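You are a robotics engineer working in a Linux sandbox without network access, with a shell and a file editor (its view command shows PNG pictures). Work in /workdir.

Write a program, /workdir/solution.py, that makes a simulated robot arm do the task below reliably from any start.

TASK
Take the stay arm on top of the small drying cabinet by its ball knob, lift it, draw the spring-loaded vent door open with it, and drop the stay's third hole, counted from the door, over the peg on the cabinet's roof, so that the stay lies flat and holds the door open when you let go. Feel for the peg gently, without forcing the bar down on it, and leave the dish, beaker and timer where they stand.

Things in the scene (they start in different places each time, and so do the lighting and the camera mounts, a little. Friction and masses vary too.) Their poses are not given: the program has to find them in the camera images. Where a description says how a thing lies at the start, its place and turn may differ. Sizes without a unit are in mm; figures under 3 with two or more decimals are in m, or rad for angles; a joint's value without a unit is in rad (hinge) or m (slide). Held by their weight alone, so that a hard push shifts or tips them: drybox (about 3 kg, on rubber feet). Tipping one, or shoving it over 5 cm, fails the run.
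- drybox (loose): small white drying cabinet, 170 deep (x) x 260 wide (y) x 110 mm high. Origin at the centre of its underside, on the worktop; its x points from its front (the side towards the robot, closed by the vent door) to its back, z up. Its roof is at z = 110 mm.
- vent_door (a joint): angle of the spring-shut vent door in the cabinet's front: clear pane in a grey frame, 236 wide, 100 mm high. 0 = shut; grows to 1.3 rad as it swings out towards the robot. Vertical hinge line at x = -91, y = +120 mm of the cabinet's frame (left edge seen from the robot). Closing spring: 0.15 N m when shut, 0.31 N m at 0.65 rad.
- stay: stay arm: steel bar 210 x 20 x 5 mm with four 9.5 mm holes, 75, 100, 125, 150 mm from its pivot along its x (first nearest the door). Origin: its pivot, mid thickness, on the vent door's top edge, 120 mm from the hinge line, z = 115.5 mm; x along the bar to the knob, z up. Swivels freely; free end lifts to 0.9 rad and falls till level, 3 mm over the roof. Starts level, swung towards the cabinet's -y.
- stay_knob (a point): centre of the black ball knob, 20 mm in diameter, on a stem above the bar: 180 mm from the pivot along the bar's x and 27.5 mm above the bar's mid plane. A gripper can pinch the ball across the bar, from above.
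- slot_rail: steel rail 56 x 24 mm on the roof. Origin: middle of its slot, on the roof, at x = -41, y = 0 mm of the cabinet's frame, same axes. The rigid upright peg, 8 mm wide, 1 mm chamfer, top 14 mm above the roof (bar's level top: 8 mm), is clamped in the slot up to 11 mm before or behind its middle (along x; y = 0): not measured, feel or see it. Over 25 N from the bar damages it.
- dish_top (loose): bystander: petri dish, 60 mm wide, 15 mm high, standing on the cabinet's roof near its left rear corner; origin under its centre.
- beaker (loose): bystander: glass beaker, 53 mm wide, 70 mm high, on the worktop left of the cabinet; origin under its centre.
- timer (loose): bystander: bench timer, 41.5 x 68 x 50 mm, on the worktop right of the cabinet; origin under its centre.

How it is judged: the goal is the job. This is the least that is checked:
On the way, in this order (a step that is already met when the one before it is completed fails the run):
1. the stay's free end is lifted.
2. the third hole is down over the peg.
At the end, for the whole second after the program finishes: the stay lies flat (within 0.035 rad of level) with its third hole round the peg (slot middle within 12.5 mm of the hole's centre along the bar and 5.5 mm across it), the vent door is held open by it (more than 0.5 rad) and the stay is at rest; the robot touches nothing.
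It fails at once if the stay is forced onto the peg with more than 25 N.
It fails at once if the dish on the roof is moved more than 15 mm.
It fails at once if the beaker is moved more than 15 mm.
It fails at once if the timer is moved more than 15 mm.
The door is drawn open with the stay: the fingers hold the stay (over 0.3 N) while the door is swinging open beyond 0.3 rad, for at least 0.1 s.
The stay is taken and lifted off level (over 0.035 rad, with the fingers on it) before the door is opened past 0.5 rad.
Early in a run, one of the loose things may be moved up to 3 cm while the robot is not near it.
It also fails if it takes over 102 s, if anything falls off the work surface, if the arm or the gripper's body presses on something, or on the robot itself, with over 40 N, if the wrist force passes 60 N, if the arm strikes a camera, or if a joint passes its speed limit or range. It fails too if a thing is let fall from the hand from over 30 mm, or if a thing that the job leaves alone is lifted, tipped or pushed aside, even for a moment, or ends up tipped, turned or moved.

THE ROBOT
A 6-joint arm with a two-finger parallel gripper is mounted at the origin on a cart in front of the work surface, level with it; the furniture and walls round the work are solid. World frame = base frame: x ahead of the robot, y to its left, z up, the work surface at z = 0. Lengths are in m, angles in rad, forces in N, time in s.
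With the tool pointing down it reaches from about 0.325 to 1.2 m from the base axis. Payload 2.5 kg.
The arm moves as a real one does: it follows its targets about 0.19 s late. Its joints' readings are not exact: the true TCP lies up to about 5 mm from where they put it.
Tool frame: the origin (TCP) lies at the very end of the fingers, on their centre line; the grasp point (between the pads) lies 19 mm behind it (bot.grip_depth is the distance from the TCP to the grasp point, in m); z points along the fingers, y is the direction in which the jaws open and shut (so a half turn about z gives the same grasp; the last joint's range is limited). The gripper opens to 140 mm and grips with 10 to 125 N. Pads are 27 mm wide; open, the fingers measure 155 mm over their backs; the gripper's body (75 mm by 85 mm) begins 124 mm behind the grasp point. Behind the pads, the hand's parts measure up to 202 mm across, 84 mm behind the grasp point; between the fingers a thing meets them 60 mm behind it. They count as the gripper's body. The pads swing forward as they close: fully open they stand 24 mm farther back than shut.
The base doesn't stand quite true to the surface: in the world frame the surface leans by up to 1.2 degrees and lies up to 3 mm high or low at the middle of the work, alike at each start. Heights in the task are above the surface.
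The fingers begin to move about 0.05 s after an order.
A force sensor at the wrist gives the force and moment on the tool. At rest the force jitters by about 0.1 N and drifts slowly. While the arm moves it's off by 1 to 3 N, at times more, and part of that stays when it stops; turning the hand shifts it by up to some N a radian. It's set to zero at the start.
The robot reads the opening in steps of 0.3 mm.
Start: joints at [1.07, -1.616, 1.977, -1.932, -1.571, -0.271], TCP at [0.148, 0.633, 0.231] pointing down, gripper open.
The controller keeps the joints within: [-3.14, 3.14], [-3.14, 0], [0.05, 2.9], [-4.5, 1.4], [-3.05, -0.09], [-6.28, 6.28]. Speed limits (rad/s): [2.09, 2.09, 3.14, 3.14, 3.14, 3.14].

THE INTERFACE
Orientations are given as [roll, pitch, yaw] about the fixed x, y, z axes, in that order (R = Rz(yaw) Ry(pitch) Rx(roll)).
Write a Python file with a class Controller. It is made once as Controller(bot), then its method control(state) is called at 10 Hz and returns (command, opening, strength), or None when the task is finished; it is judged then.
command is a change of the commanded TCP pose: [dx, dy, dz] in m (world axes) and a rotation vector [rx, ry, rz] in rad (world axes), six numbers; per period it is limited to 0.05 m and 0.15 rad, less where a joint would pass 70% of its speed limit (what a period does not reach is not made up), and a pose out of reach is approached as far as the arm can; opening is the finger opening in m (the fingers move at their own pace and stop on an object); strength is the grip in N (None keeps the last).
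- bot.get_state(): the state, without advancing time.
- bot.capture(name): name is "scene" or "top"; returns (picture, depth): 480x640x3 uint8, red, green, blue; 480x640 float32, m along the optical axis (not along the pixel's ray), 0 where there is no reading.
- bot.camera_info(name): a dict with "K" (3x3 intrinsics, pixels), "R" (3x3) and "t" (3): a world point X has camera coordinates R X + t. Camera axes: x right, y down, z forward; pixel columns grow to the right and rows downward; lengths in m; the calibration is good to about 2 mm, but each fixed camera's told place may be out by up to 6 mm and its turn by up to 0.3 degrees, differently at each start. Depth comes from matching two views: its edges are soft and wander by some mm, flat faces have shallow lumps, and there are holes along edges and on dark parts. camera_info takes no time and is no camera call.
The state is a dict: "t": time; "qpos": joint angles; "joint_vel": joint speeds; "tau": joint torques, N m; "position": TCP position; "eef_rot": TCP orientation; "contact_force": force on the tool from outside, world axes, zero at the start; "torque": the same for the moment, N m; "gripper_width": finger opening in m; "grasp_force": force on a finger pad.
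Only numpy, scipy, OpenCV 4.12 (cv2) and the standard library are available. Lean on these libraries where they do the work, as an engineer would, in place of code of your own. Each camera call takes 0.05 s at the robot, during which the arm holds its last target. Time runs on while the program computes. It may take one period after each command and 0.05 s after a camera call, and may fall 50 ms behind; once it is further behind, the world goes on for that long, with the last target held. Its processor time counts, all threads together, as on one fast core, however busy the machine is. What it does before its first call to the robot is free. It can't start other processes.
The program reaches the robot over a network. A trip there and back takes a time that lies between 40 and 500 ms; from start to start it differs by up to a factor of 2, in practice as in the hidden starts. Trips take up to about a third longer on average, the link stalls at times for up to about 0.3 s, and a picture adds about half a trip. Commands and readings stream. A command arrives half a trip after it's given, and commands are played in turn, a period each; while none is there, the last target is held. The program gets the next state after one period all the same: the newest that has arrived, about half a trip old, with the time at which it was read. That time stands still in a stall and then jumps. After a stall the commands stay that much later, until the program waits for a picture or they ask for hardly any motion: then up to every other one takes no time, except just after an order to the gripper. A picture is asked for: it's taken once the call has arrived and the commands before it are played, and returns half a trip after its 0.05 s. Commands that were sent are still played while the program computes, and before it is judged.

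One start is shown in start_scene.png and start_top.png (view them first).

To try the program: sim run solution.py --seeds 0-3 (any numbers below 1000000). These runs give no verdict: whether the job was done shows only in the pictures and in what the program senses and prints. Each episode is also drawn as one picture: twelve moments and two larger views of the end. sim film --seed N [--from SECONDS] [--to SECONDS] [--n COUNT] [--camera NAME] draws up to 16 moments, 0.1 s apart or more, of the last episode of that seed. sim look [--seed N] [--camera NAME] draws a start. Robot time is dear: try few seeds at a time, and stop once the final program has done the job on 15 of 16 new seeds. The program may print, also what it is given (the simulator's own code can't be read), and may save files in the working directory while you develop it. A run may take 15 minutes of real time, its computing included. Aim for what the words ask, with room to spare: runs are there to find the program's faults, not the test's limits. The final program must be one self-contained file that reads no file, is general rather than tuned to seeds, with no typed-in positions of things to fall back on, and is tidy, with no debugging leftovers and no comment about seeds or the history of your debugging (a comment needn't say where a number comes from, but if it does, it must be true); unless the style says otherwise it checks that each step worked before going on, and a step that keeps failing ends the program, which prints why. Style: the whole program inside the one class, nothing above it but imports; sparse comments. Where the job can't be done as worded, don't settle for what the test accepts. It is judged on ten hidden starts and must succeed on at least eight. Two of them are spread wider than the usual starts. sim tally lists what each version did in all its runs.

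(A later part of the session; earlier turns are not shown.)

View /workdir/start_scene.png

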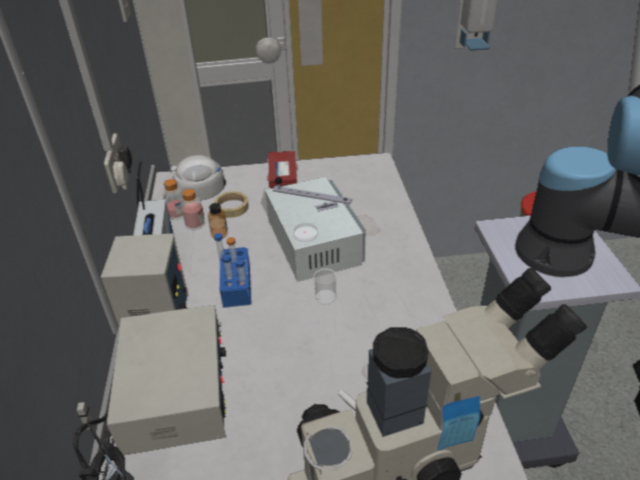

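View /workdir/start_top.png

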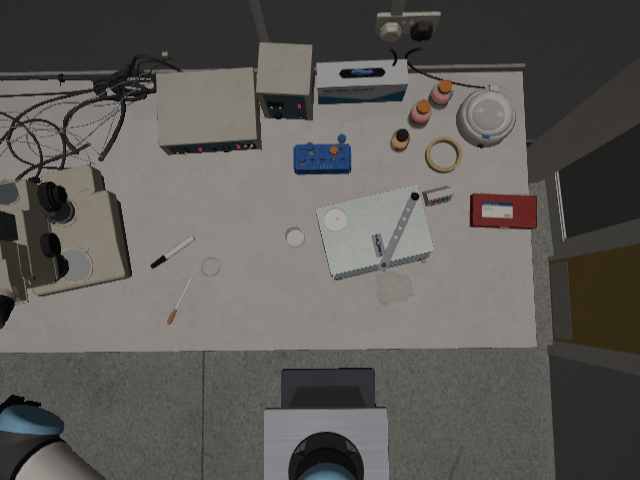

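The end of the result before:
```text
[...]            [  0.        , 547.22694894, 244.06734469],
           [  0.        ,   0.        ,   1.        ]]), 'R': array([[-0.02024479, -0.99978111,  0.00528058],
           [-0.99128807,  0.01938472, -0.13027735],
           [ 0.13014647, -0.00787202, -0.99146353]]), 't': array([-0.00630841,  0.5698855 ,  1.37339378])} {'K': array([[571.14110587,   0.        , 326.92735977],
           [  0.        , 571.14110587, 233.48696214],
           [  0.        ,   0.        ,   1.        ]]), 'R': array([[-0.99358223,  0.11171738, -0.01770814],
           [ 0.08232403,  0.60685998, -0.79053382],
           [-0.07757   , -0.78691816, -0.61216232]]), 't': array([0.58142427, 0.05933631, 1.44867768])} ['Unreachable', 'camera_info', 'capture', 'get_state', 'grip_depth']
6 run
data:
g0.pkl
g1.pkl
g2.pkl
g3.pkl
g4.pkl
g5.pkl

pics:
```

```bash
cd /workdir; cat > view.py <<'E'
import pickle,numpy as np,cv2
def proj(info,X):
    c=info['R']@X+info['t']; p=info['K']@c; return p[:2]/p[2]
def cloud(info,d):
    v,u=np.mgrid[:480,:640]; K=info['K']
    c=np.stack([(u-K[0,2])/K[0,0]*d,(v-K[1,2])/K[1,1]*d,d],-1)
    return (c-info['t'])@info['R']
if __name__=='__main__':
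  for n,w in (('top',90),('scene',90)):
    rows=[]
    for i in range(6):
        d=pickle.load(open(f'data/g{i}.pkl','rb')); info=d[n+'_info']
        im,dep=d[n][0]; u,v=proj(info,np.array([.64,-.08,.1])).astype(int)
        Z=cloud(info,dep)[...,2]
        z=cv2.applyColorMap(np.clip((Z-.08)/.08*255,0,255).astype(np.uint8),cv2.COLORMAP_JET); z[dep==0]=0
        rows.append(np.vstack([cv2.resize(a[v-w:v+w,u-w:u+w],None,fx=3.6,fy=3.6,interpolation=cv2.INTER_CUBIC if k==0 else cv2.INTER_NEAREST) for k,a in enumerate((im[...,::-1],z))]))
    cv2.imwrite(f'v_{n}0.png',np.hstack(rows[:3]));cv2.imwrite(f'v_{n}1.png',np.hstack(rows[3:]))
E
python3 view.py
```

View /workdir/v_top0.png

View /workdir/v_top1.png

View /workdir/v_scene0.png

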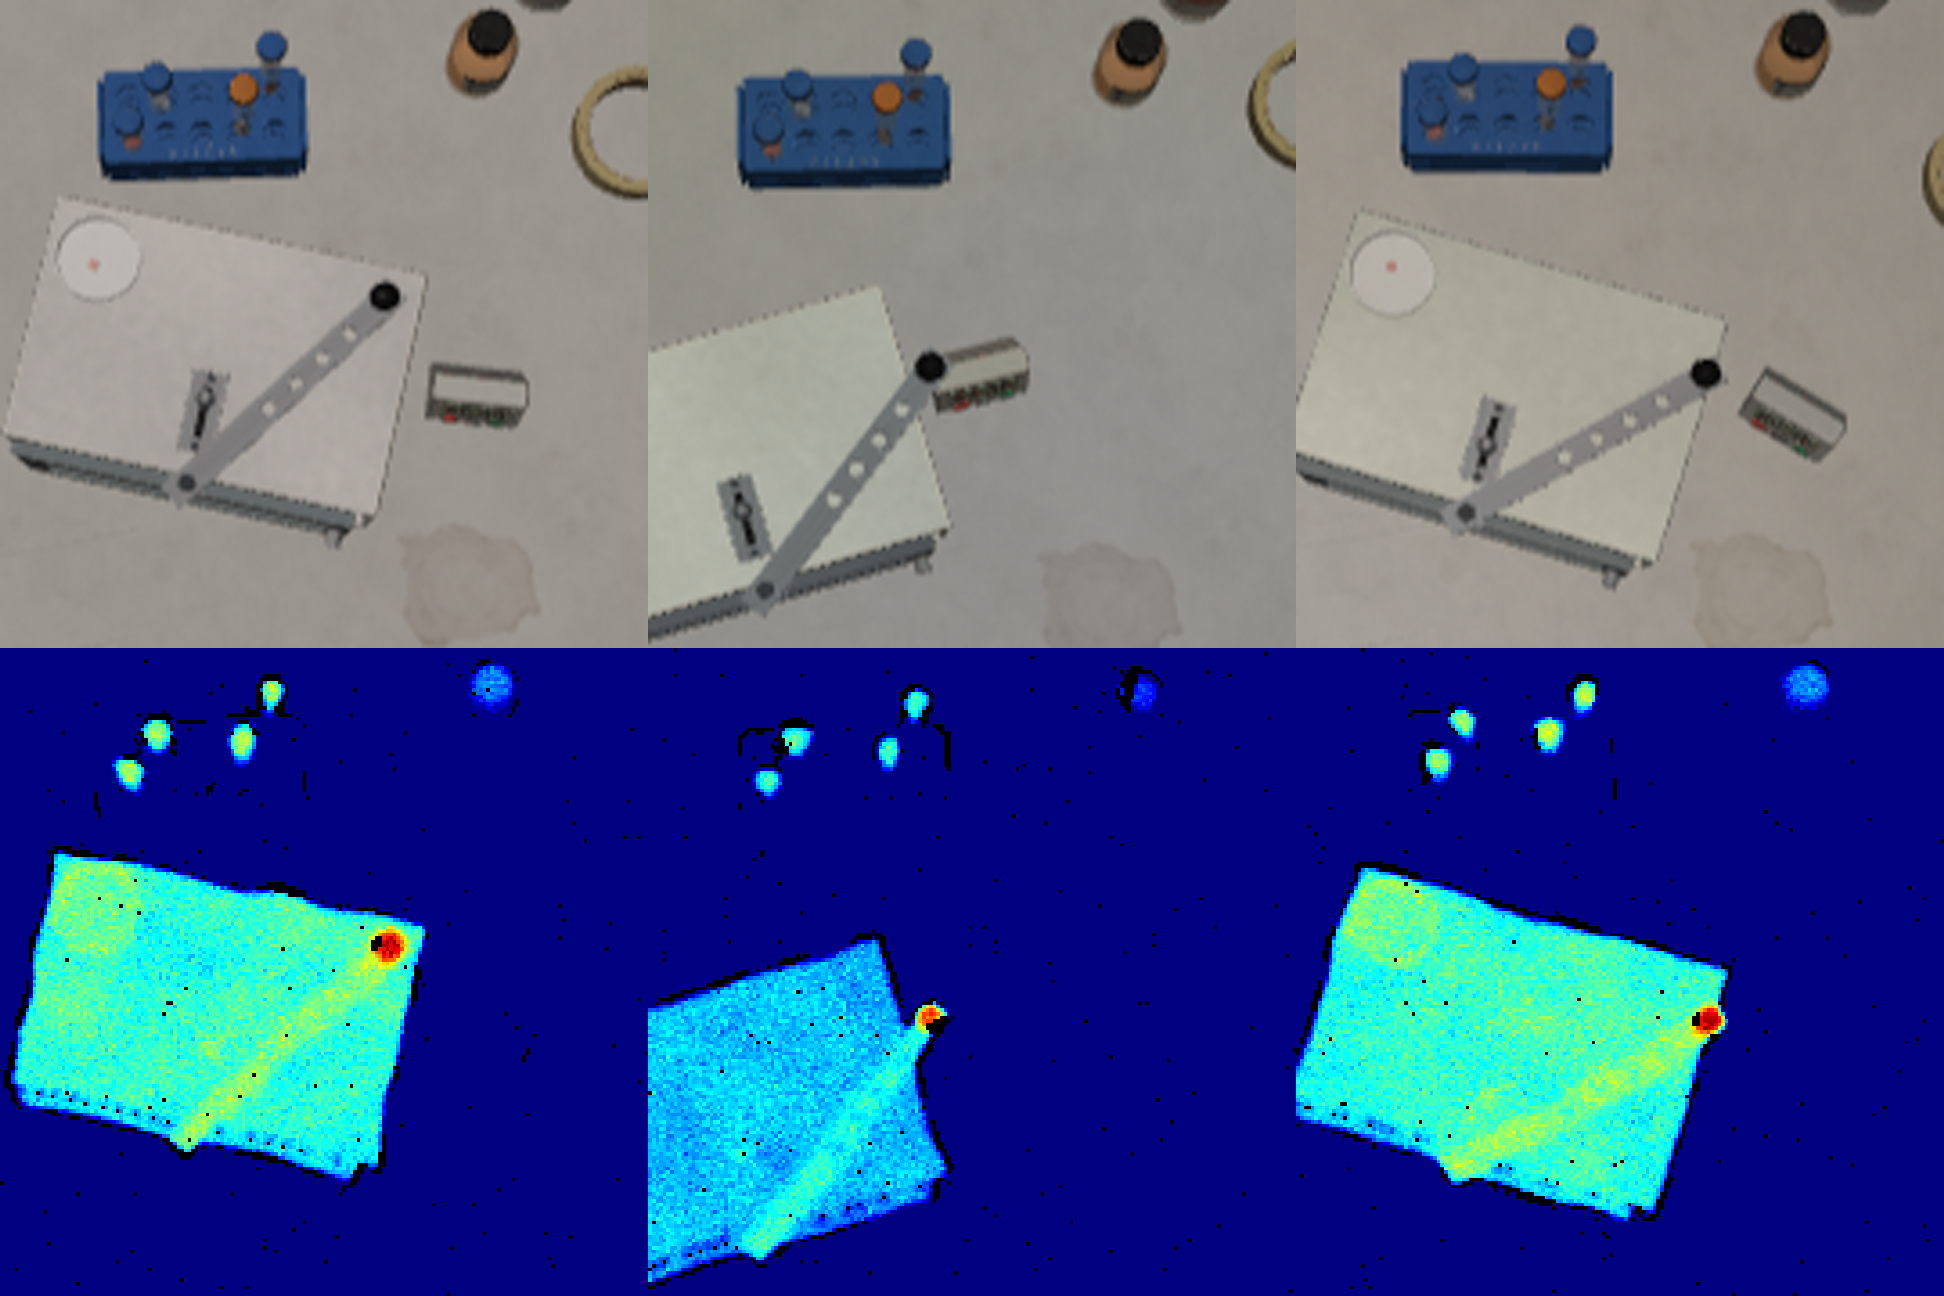

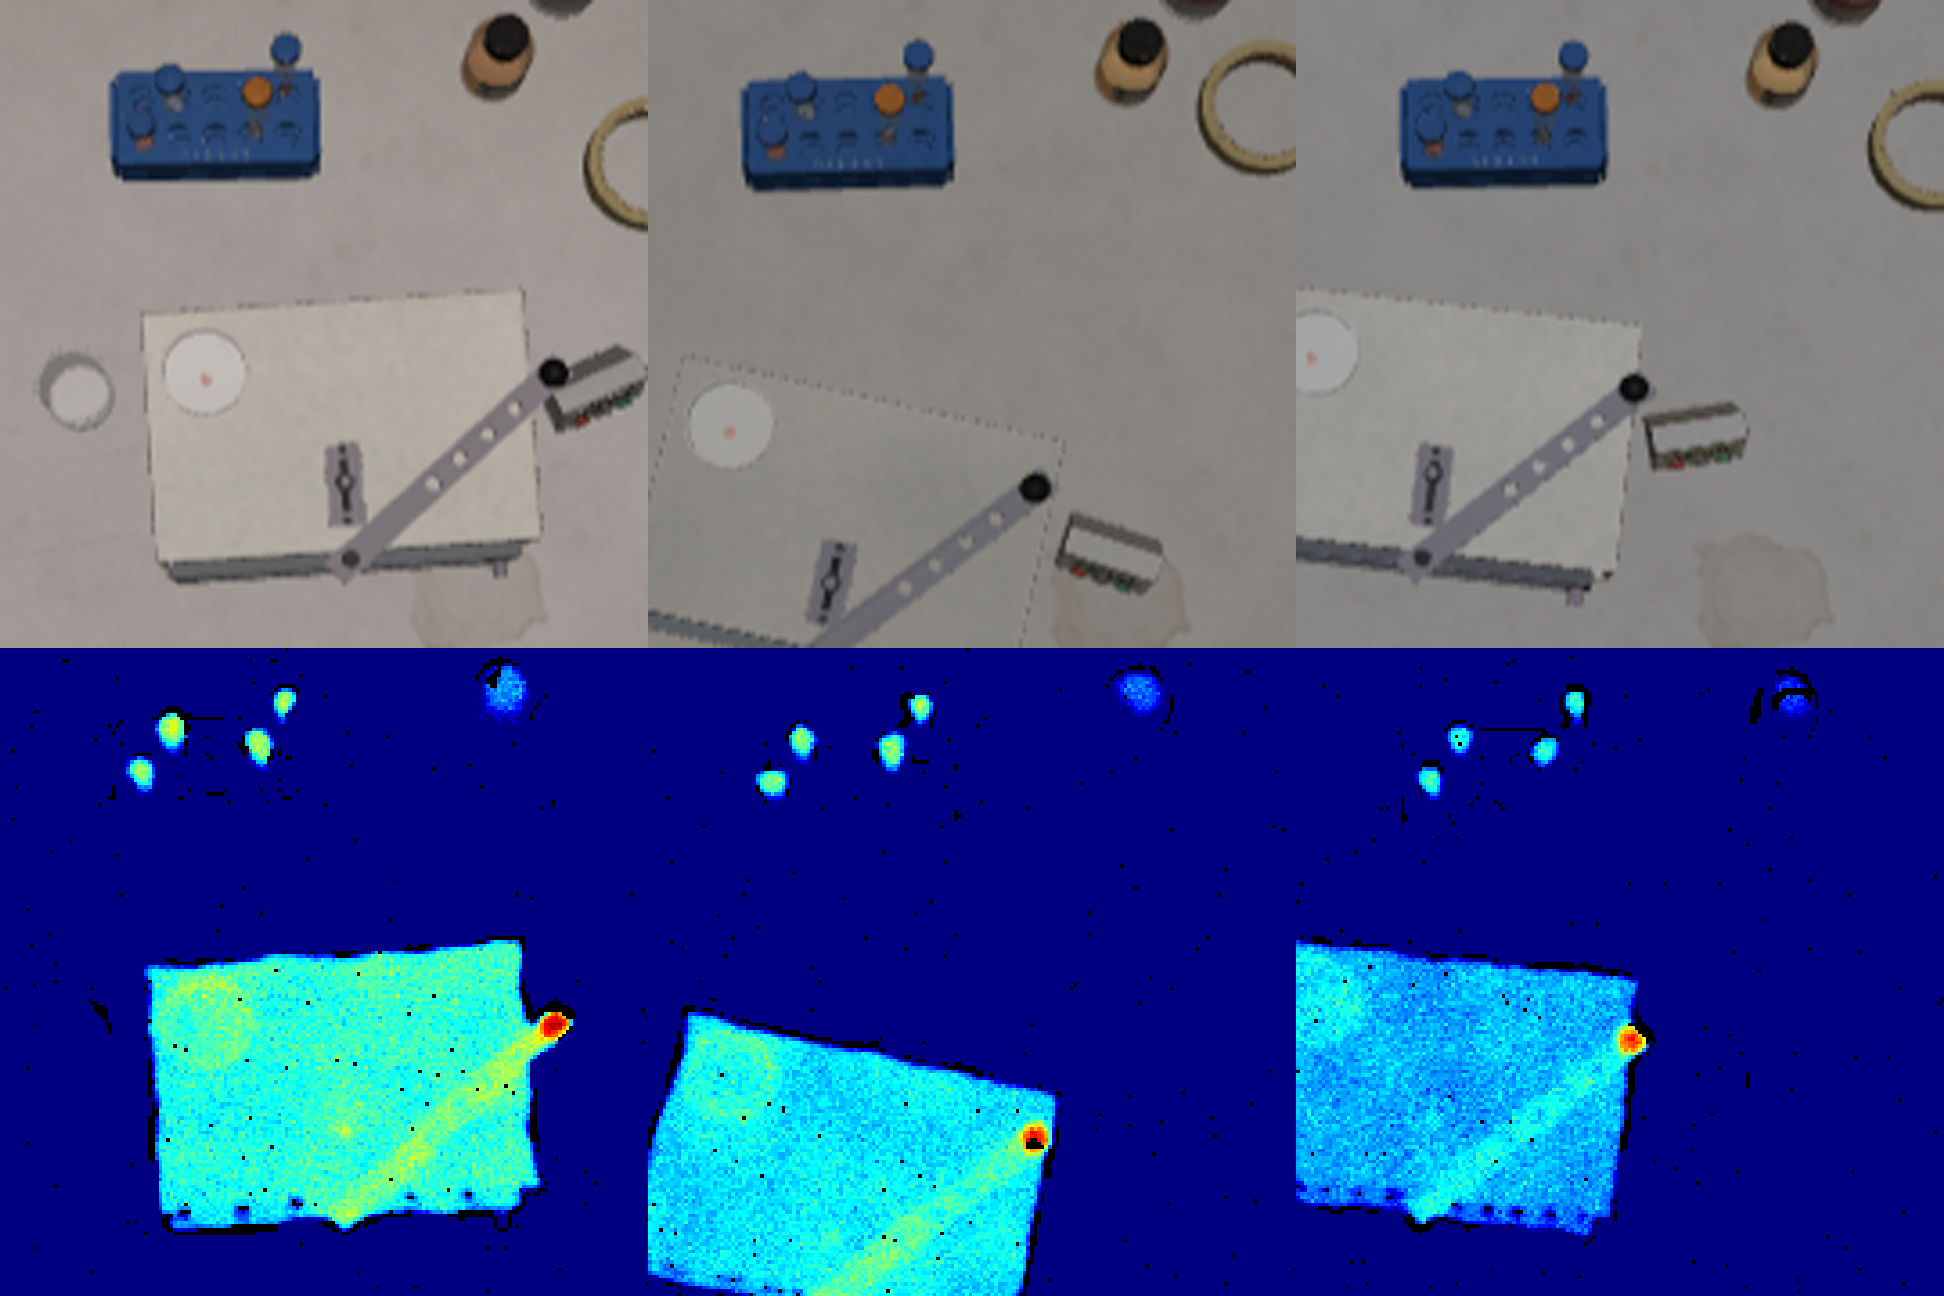

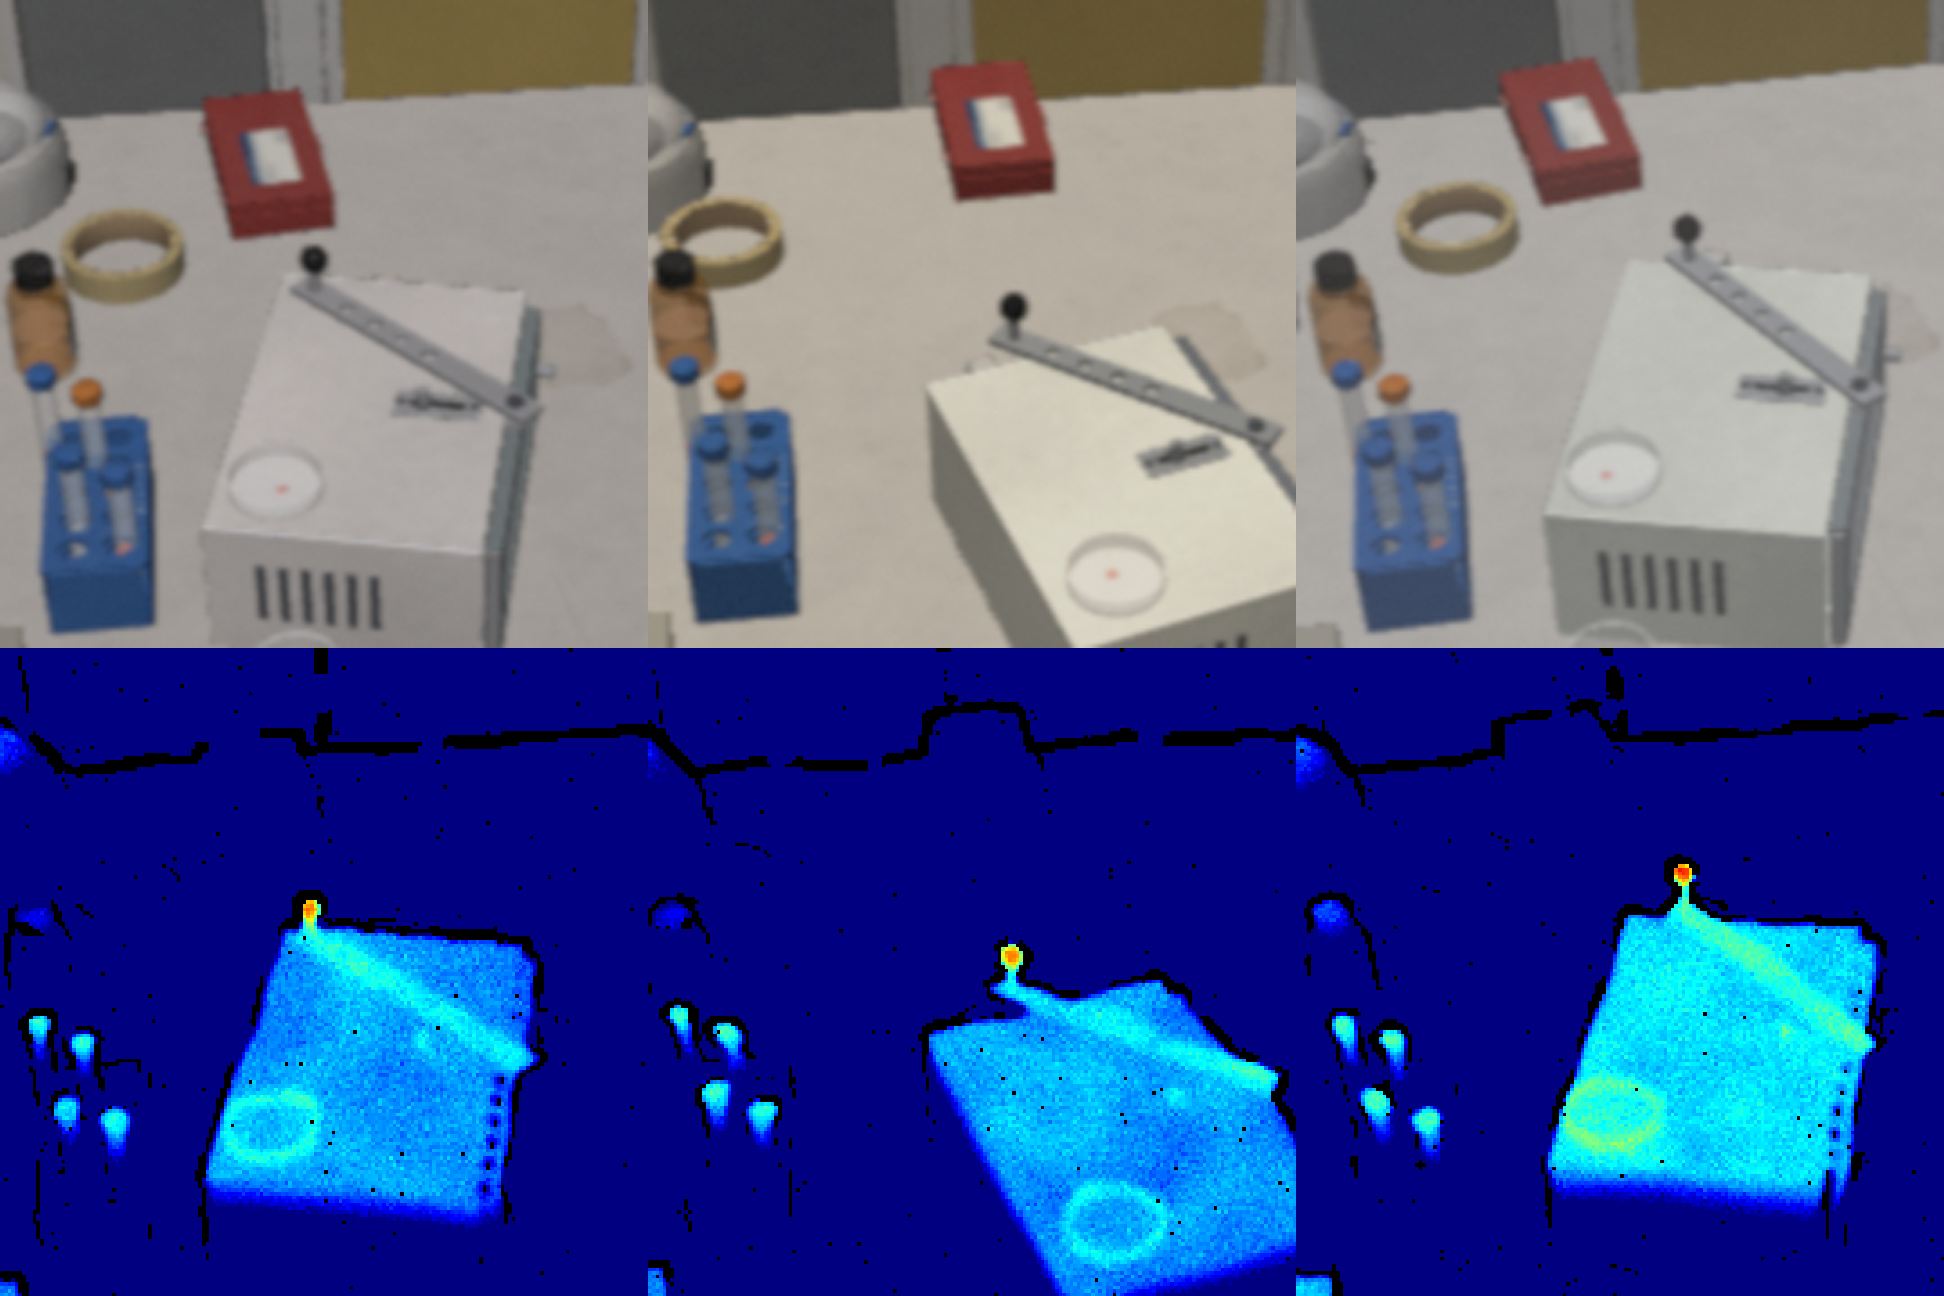

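```bash
cd /workdir; cat > v2.py <<'E'
from view import *
rows=[];rows2=[]
for i in range(6):
    d=pickle.load(open(f'data/g{i}.pkl','rb'))
    res={}
    for n in('top','scene'):
        info=d[n+'_info']; im=np.mean([a[0] for a in d[n]],0); dep=d[n][0][1]
        P=cloud(info,dep)
        m=(dep>0)&(abs(P[...,2])<.02)&(P[...,0]>.38)&(P[...,0]<.8)&(abs(P[...,1])<.35)
        Q=P[m]
        for _ in range(4):
            c=np.linalg.lstsq(np.c_[Q[:,0]-.6,Q[:,1],np.ones(len(Q))],Q[:,2],rcond=None)[0]
            r=Q[:,2]-np.c_[Q[:,0]-.6,Q[:,1],np.ones(len(Q))]@c; Q=Q[abs(r)<2.5*r.std()]
        h=P[...,2]-c[0]*(P[...,0]-.6)-c[1]*P[...,1]-c[2]
        m=((dep>0)&(abs(h-.113)<.015)&(P[...,0]>.35)&(P[...,0]<.8)&(abs(P[...,1])<.35)).astype(np.uint8)
        m=cv2.morphologyEx(m,cv2.MORPH_CLOSE,np.ones((3,3)));m=cv2.morphologyEx(m,cv2.MORPH_OPEN,np.ones((13,13)))
        k,l,s,_=cv2.connectedComponentsWithStats(m); m=(l==1+s[1:,4].argmax())&(dep>0)&(abs(h-.113)<.015)
        rect=cv2.minAreaRect((P[m][:,:2]*1000).astype(np.float32))
        print(i,n,c.round(4),np.median(h[m]).round(4),np.round(rect[0],1),np.round(rect[1],1),round(rect[2],1), np.std(d[n][0][0].astype(float)-d[n][1][0]).round(2), np.median(abs(dep-d[n][1][1])[m]))
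        if n=='top':
            a=np.radians((rect[2]+45)%90-45); C=np.array(rect[0])/1000
            gx,gy=np.meshgrid(np.arange(.01,-.125,-.00025),np.arange(.04,-.04,-.00025),indexing='ij')
            X=np.stack([C[0]+np.cos(a)*gx-np.sin(a)*gy,C[1]+np.sin(a)*gx+np.cos(a)*gy,gx*0+.112+c[2]],-1)
            p=(X@info['R'].T+info['t'])@info['K'].T;p=(p[...,:2]/p[...,2:]).astype(np.float32)
            rows.append(np.vstack([np.clip(cv2.remap(im.astype(np.float32),p[...,0],p[...,1],f)*1.3,0,255)[...,::-1] for f in(cv2.INTER_CUBIC,cv2.INTER_NEAREST)]))
cv2.imwrite('v.png',np.hstack(rows))
E
python3 v2.py
```

View /workdir/v.png

```text
0 top [ 0.0099 -0.0018  0.0037] 0.1105 [614.5  -1.8] [257.1 182.5] 76.9 0.67 0.0028090477
0 scene [ 0.0104  0.001  -0.0083] 0.1108 [610.3   2.5] [272.3 183.5] 75.1 0.95 0.0028407574
1 top [ 0.0081  0.001  -0.0053] 0.1114 [545.9  83.2] [181.7 263.5] 15.4 0.66 0.0027415752
1 scene [ 0.009  -0.002  -0.0077] 0.1111 [554.5  75.1] [194.8 278.3] 14.3 0.93 0.0027189255
2 top [ 0.0059 -0.0034  0.0035] 0.111 [589.3   2.6] [257.3 185.6] 74.1 0.67 0.002687931
2 scene [ 0.005   0.     -0.0016] 0.1099 [583.4   0. ] [269.5 181.8] 73.7 0.89 0.0028078556
3 top [ 0.0068 -0.0082  0.0024] 0.1109 [562.9 -88.4] [179.  254.9] 2.6 0.67 0.002728045
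3 scene [ 0.0113 -0.0074 -0.0002] 0.1104 [566.7 -87. ] [186.4 275.2] 2.8 0.96 0.0031984448
4 top [ 0.0063 -0.0028 -0.0011] 0.1108 [501.7  14.9] [257.5 181. ] 77.2 0.67 0.0026440024
4 scene [ 0.0055 -0.0045  0.0026] 0.1105 [506.4   3.5] [279.  180.6] 75.2 0.93 0.003030777
5 top [ 0.0099 -0.0037 -0.0062] 0.111 [565.5  49.6] [259.6 180.4] 82.4 0.69 0.0028210878
5 scene [ 0.0033 -0.0044  0.0015] 0.1114 [570.2  41.6] [280.4 179.7] 82.2 0.96 0.0027753115
[ WARN:0@2.624] global loadsave.cpp:1063 imwrite_ Unsupported depth image for selected encoder is fallbacked to CV_8U.
```

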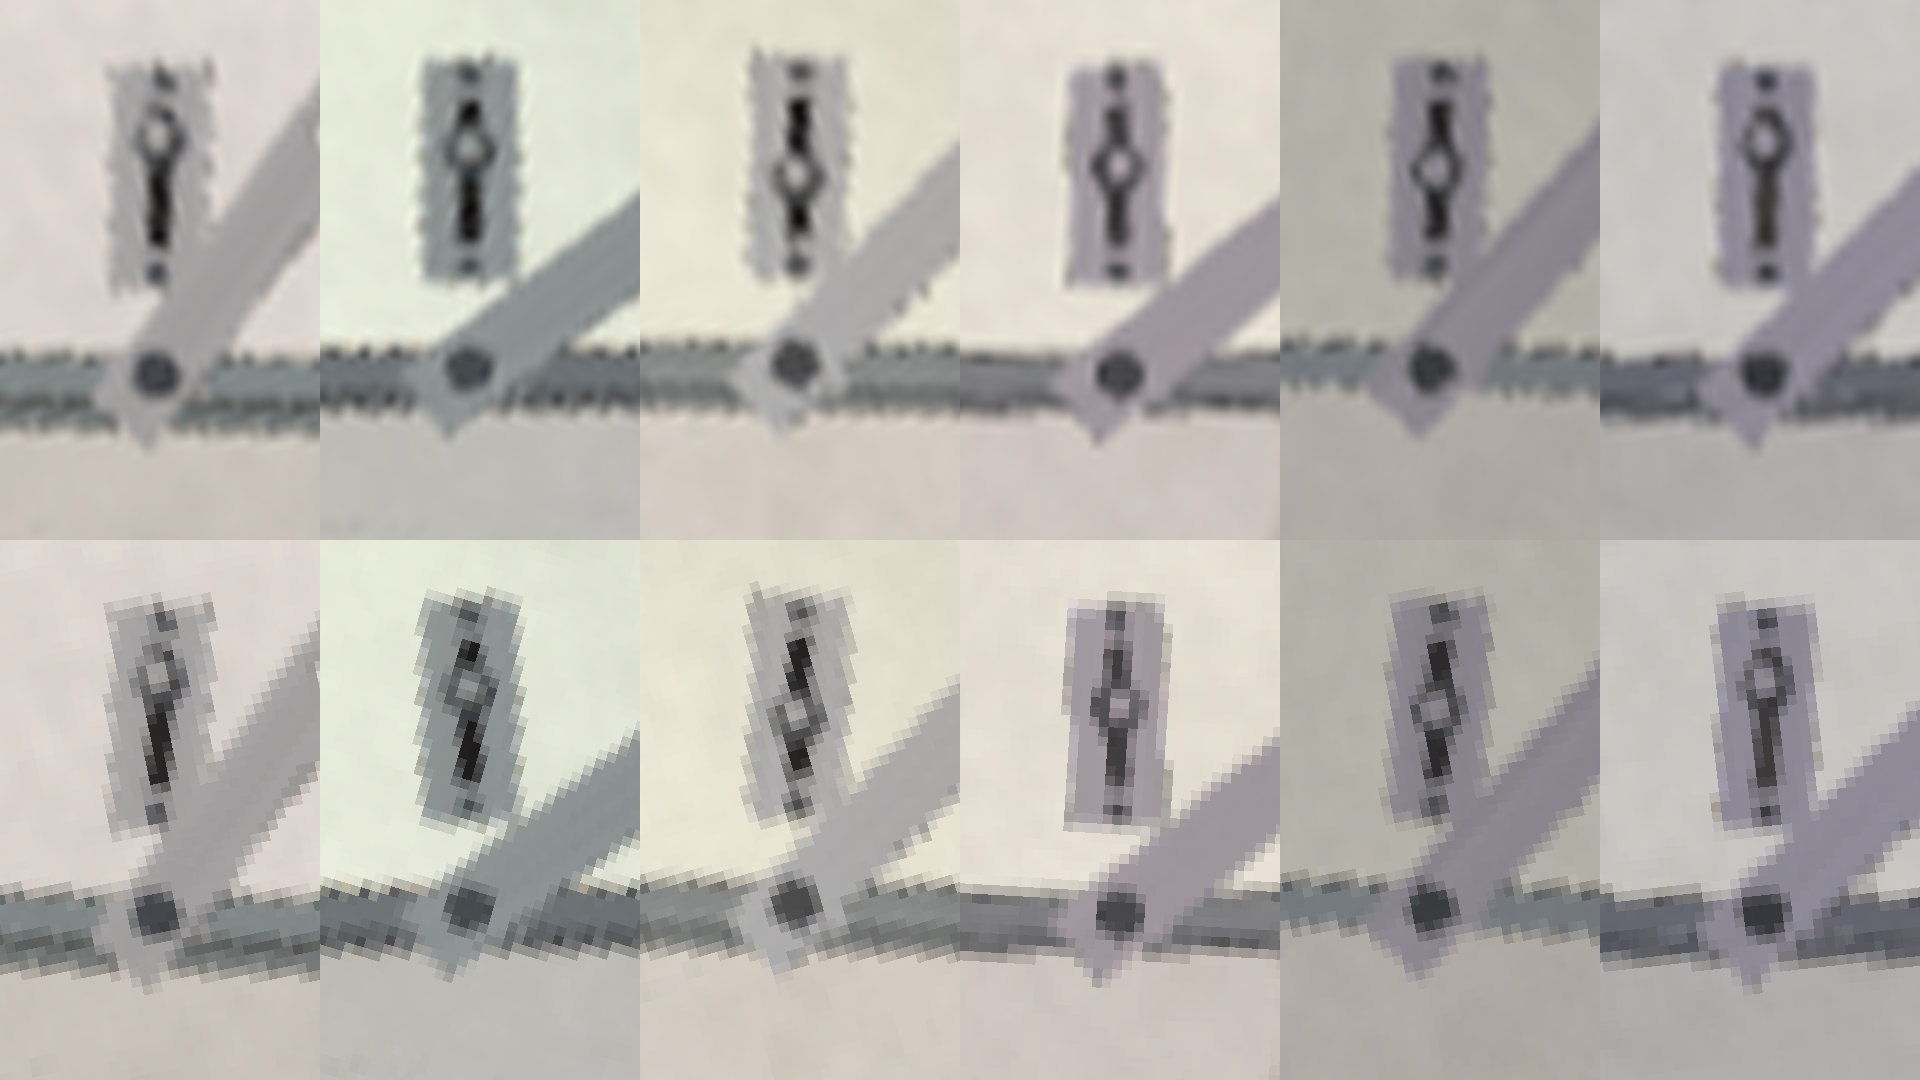

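```bash
cd /workdir; cat > perc.py <<'E'
import cv2
import numpy as np
from scipy.optimize import least_squares
from scipy.spatial.transform import Rotation
from scipy.special import ndtr


class Controller:
    # Cabinet frame, m
    ROOF = 0.110
    ROOF_HALF = (0.085, 0.130)
    HINGE = np.array([-0.091, 0.120, 0.1155])
    DOOR_ARM = 0.120
    RAIL_X = -0.041
    # Stay frame, m
    HOLES = (0.075, 0.100, 0.125, 0.150)
    KNOB = np.array([0.180, 0.0, 0.0275])

    class Failure(Exception):
        pass

    # ---------------------------------------------------------------- geometry

    @staticmethod
    def pose(xyz, yaw=0.0, pitch=0.0):
        T = np.eye(4)
        T[:3, :3] = Rotation.from_euler("ZY", [yaw, pitch]).as_matrix()
        T[:3, 3] = xyz
        return T

    @staticmethod
    def apply(T, points):
        return np.asarray(points) @ T[:3, :3].T + T[:3, 3]

    def stay_pose(self, door, swivel, lift):
        pivot = self.HINGE - self.DOOR_ARM * np.array([np.sin(door), np.cos(door), 0.0])
        return self.pose(pivot, swivel, -lift)

    # -------------------------------------------------------------- perception

    def look(self, name):
        picture, depth = self.bot.capture(name)
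        info = self.bot.camera_info(name)
        K, R, t = (np.asarray(info[k], float) for k in "KRt")
        v, u = np.indices(depth.shape)
        rays = np.dstack([u, v, np.ones_like(u)]).reshape(-1, 3) @ (np.linalg.inv(K).T @ R)
        return {"colour": picture.astype(np.float32), "depth": depth, "rays": rays,
                "eye": -R.T @ t, "P": K @ np.c_[R, t]}

    @staticmethod
    def on_plane(eye, rays, T, z):
        """Where the rays meet the plane at height z of frame T, as x and y of that frame."""
        origin = (eye - T[:3, 3]) @ T[:3, :3]
        rays = rays @ T[:3, :3]
        reach = (z - origin[2]) / rays[:, 2]
        return origin[0] + reach * rays[:, 0], origin[1] + reach * rays[:, 1]

    @staticmethod
    def brightness(view, points):
        p = points @ view["P"][:, :3].T + view["P"][:, 3]
        p = (p[..., :2] / p[..., 2:]).astype(np.float32)
        return cv2.remap(view["colour"], p, None, cv2.INTER_LINEAR).mean(-1)

    def find_roof(self, view):
        """Rough cabinet pose from depth: the roof-sized patch at roof height."""
        points = view["eye"] + view["rays"] * view["depth"].reshape(-1, 1)
        valid = view["depth"].ravel() > 0
        table = points[valid & (np.abs(points[:, 2]) < 0.03)][::7]
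        for _ in range(5):
            A = np.c_[table[:, :2], np.ones(len(table))]
            plane = np.linalg.lstsq(A, table[:, 2], rcond=None)[0]
            error = table[:, 2] - A @ plane
            table = table[np.abs(error) < 2.5 * error.std()]
        height = points[:, 2] - points[:, :2] @ plane[:2] - plane[2]
        level = valid & (np.abs(height - self.ROOF - 0.003) < 0.015)
        mask = level.reshape(view["depth"].shape).astype(np.uint8)
        mask = cv2.morphologyEx(mask, cv2.MORPH_CLOSE, np.ones((3, 3)))
        mask = cv2.morphologyEx(mask, cv2.MORPH_OPEN, cv2.getStructuringElement(cv2.MORPH_ELLIPSE, (15, 15)))
        count, labels = cv2.connectedComponents(mask)
        found = []
        for label in range(1, count):
            patch = level & (labels.ravel() == label)
            if patch.sum() < 2000:
                continue
            centre, size, angle = cv2.minAreaRect(points[patch, :2].astype(np.float32))
            yaw = np.radians(angle + (90 if size[0] > size[1] else 0))
            misfit = np.hypot(min(size) - 0.181, max(size) - 0.260)
            found.append((misfit, centre, (yaw + np.pi / 2) % np.pi - np.pi / 2))
        if not found or min(found)[0] > 0.03:
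            raise self.Failure("the cabinet's roof is not in sight")
        _, (x, y), yaw = min(found)
        lean = np.eye(4)
        lean[:3, :3] = Rotation.from_rotvec([plane[1], -plane[0], 0.0]).as_matrix()
        lean[:3, 3] = x, y, plane @ [x, y, 1.0]
        lean[:3, 3] -= lean[:3, :3] @ [0, 0, self.ROOF] - [0, 0, self.ROOF]
        # The shut door is part of the patch and shifts its middle to the front.
        return lean @ self.pose([0, 0, 0], yaw) @ self.pose([0.005, 0, 0])

    def layers(self, eye, rays, box, peg_x, stay):
        """Signed distances of each ray to the outlines of the parts, lowest part first."""
        def rect(x, y, half_x, half_y):
            return np.maximum(np.abs(x) - half_x, np.abs(y) - half_y)

        x, y = self.on_plane(eye, rays, box, self.ROOF)
        roof = rect(x, y, *self.ROOF_HALF)
        x, y = self.on_plane(eye, rays, box, self.ROOF + 0.001)
        rail = rect(x - self.RAIL_X, y, 0.028, 0.012)
        slot = rect(x - self.RAIL_X, y, 0.018, 0.0025)
        screws = np.hypot(np.abs(x - self.RAIL_X) - 0.024, y) - 0.0025
        collar = np.hypot(x - peg_x, y) - 0.007
        x, y = self.on_plane(eye, rays, box, self.ROOF + 0.013)
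        peg = np.hypot(x - peg_x, y) - 0.0035
        x, y = self.on_plane(eye, rays, box @ stay, 0.001)
        holes = np.hypot(np.abs(x[:, None] - self.HOLES).min(1), y) - 0.00475
        bar = np.maximum(rect(x - 0.093, y, 0.105, 0.010), -holes)
        x, y = self.on_plane(eye, rays, box @ stay, 0.004)
        cap = np.hypot(x, y) - 0.006
        return roof, rail, slot, screws, collar, peg, bar, cap

    def fit(self, view, pixels, model, start, blur):
        """Fit a drawing of the parts to the picture; each part's colour is solved for as well."""
        rays, seen = view["rays"][pixels], view["colour"].reshape(-1, 3)[pixels]

        def residual(p):
            share = [np.ones(len(rays))]
            for distance in self.layers(view["eye"], rays, *model(p)):
                cover = ndtr(-distance / blur)
                share = [s * (1 - cover) for s in share] + [cover]
            W = np.array(share).T
            colours = np.linalg.solve(W.T @ W + 0.01 * np.eye(len(share)), W.T @ seen)
            self.dbg=(pixels,W@colours,colours)
            return (W @ colours - seen).mean(1)

        result = least_squares(residual, start, loss="soft_l1", f_scale=8.0, x_scale="jac", max_nfev=15, ftol=1e-4)
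        return result.x, np.sqrt(np.mean(result.fun ** 2)) / seen.mean(1).std()

    def stay_pixels(self, view, box, stay, margin):
        """Pixels of the bar and of what lies beside it, clear of the knob and the door."""
        x, y = self.on_plane(view["eye"], view["rays"], box @ stay, 0.001)
        return ((x > 0.025) & (x < 0.160) & (np.abs(y) < 0.010 + margin)) | (np.hypot(x, y) < 0.009)

    def survey(self, view):
        """Cabinet pose, peg position and stay swivel, with the door shut."""
        rough = self.find_roof(view)
        swivels = np.arange(-1.5, 0.0, 0.01)
        ball = self.KNOB + 0.006 * np.array([[0, 0, 0], [1, 0, 0], [-1, 0, 0], [0, 1, 0], [0, -1, 0]])
        spots = np.array([self.apply(rough @ self.stay_pose(0, s, 0), ball) for s in swivels])
        swivel = swivels[self.brightness(view, spots).mean(1).argmin()]

        def model(p):
            return rough @ self.pose([p[0], p[1], 0], p[2]), p[4], self.stay_pose(0, p[3], 0)

        p = np.array([0.0, 0.0, 0.0, swivel, self.RAIL_X])
        for blur in (0.003, 0.0014):
            box, _, stay = model(p)
            x, y = self.on_plane(view["eye"], view["rays"], box, self.ROOF)
            front = (np.abs(x + 0.083) < 0.008) & (np.abs(y) < 0.105) & (np.abs(y) > 0.025)
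            rail = (np.abs(x - self.RAIL_X) < 0.036) & (np.abs(y) < 0.020)
            on_roof = (x < 0.078) & (np.abs(y) < 0.123)
            pixels = np.flatnonzero(front | rail | (on_roof & self.stay_pixels(view, box, stay, 0.010)))
            if blur < 0.002:
                along = self.RAIL_X + np.arange(-0.012, 0.0121, 0.0005)
                dots = np.array([[[a + dx, 0, self.ROOF + 0.013] for dx in (-0.0055, 0, 0.0055)] for a in along])
                p[4] = along[(self.brightness(view, self.apply(box, dots)) @ [-0.25, 1, -0.25]).argmax()]
            p, misfit = self.fit(view, pixels, model, p, blur)
        self.dbgp=p
        if misfit > 0.6:
            raise self.Failure(f"the picture does not match the cabinet (misfit {misfit:.2f})")
        return model(p)[0], p[4], p[3], misfit
E
cat > t1.py <<'E'
import pickle,time,glob,numpy as np,cv2
from perc import Controller
class B:
    def __init__(s,d): s.d=d
    def capture(s,n): return s.d[n][0]
    def camera_info(s,n): return s.d[n+'_info']
rows=[]
for i in range(6):
    c=Controller(); c.bot=B(pickle.load(open(f'data/g{i}.pkl','rb')))
    t=time.time(); v=c.look('top'); box,peg,sw,mf=c.survey(v); print(i,time.time()-t,box[:3,3].round(4),c.dbgp.round(4),mf)
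    px,col,cols=c.dbg
    a=v['colour'].copy(); b=a.copy().reshape(-1,3); b[px]=col; b=b.reshape(a.shape); e=128+3*(b-a)
    p=v['P']@box@[-.02,-.04,.11,1]; u,w=(p[:2]/p[2]).astype(int)
    rows.append(np.vstack([cv2.resize(np.clip(k[w-45:w+45,u-53:u+53,::-1],0,255).astype(np.uint8),None,fx=3,fy=3,interpolation=0) for k in(a,b,e)]))
cv2.imwrite('v.png',np.hstack(rows))
E
python3 t1.py
```

View /workdir/v.png

```text
0 1.8198847770690918 [ 0.6223 -0.004   0.0043] [ 0.002   0.     -0.0162 -0.6129 -0.0316] 0.21802899473574572
1 0.48605895042419434 [ 0.5542  0.0882 -0.0055] [ 3.700e-03  3.200e-03 -8.000e-04 -9.328e-01 -3.580e-02] 0.178558924666696
2 0.4114205837249756 [ 0.5995 -0.0006  0.0038] [ 4.900e-03 -2.000e-04 -1.150e-02 -7.602e-01 -4.370e-02] 0.25572832772337845
3 0.6256654262542725 [ 0.5712 -0.0878  0.0028] [ 0.004   0.0014  0.0085 -0.8984 -0.0394] 0.19714163954572883
4 0.15103483200073242 [ 0.5113  0.0119 -0.0016] [ 5.000e-03 -5.000e-04 -1.750e-02 -7.011e-01 -4.160e-02] 0.24184695742021176
5 0.1899707317352295 [ 0.5731  0.0469 -0.0066] [ 0.0023 -0.0014 -0.0021 -0.7924 -0.0325] 0.19326999507541712
```

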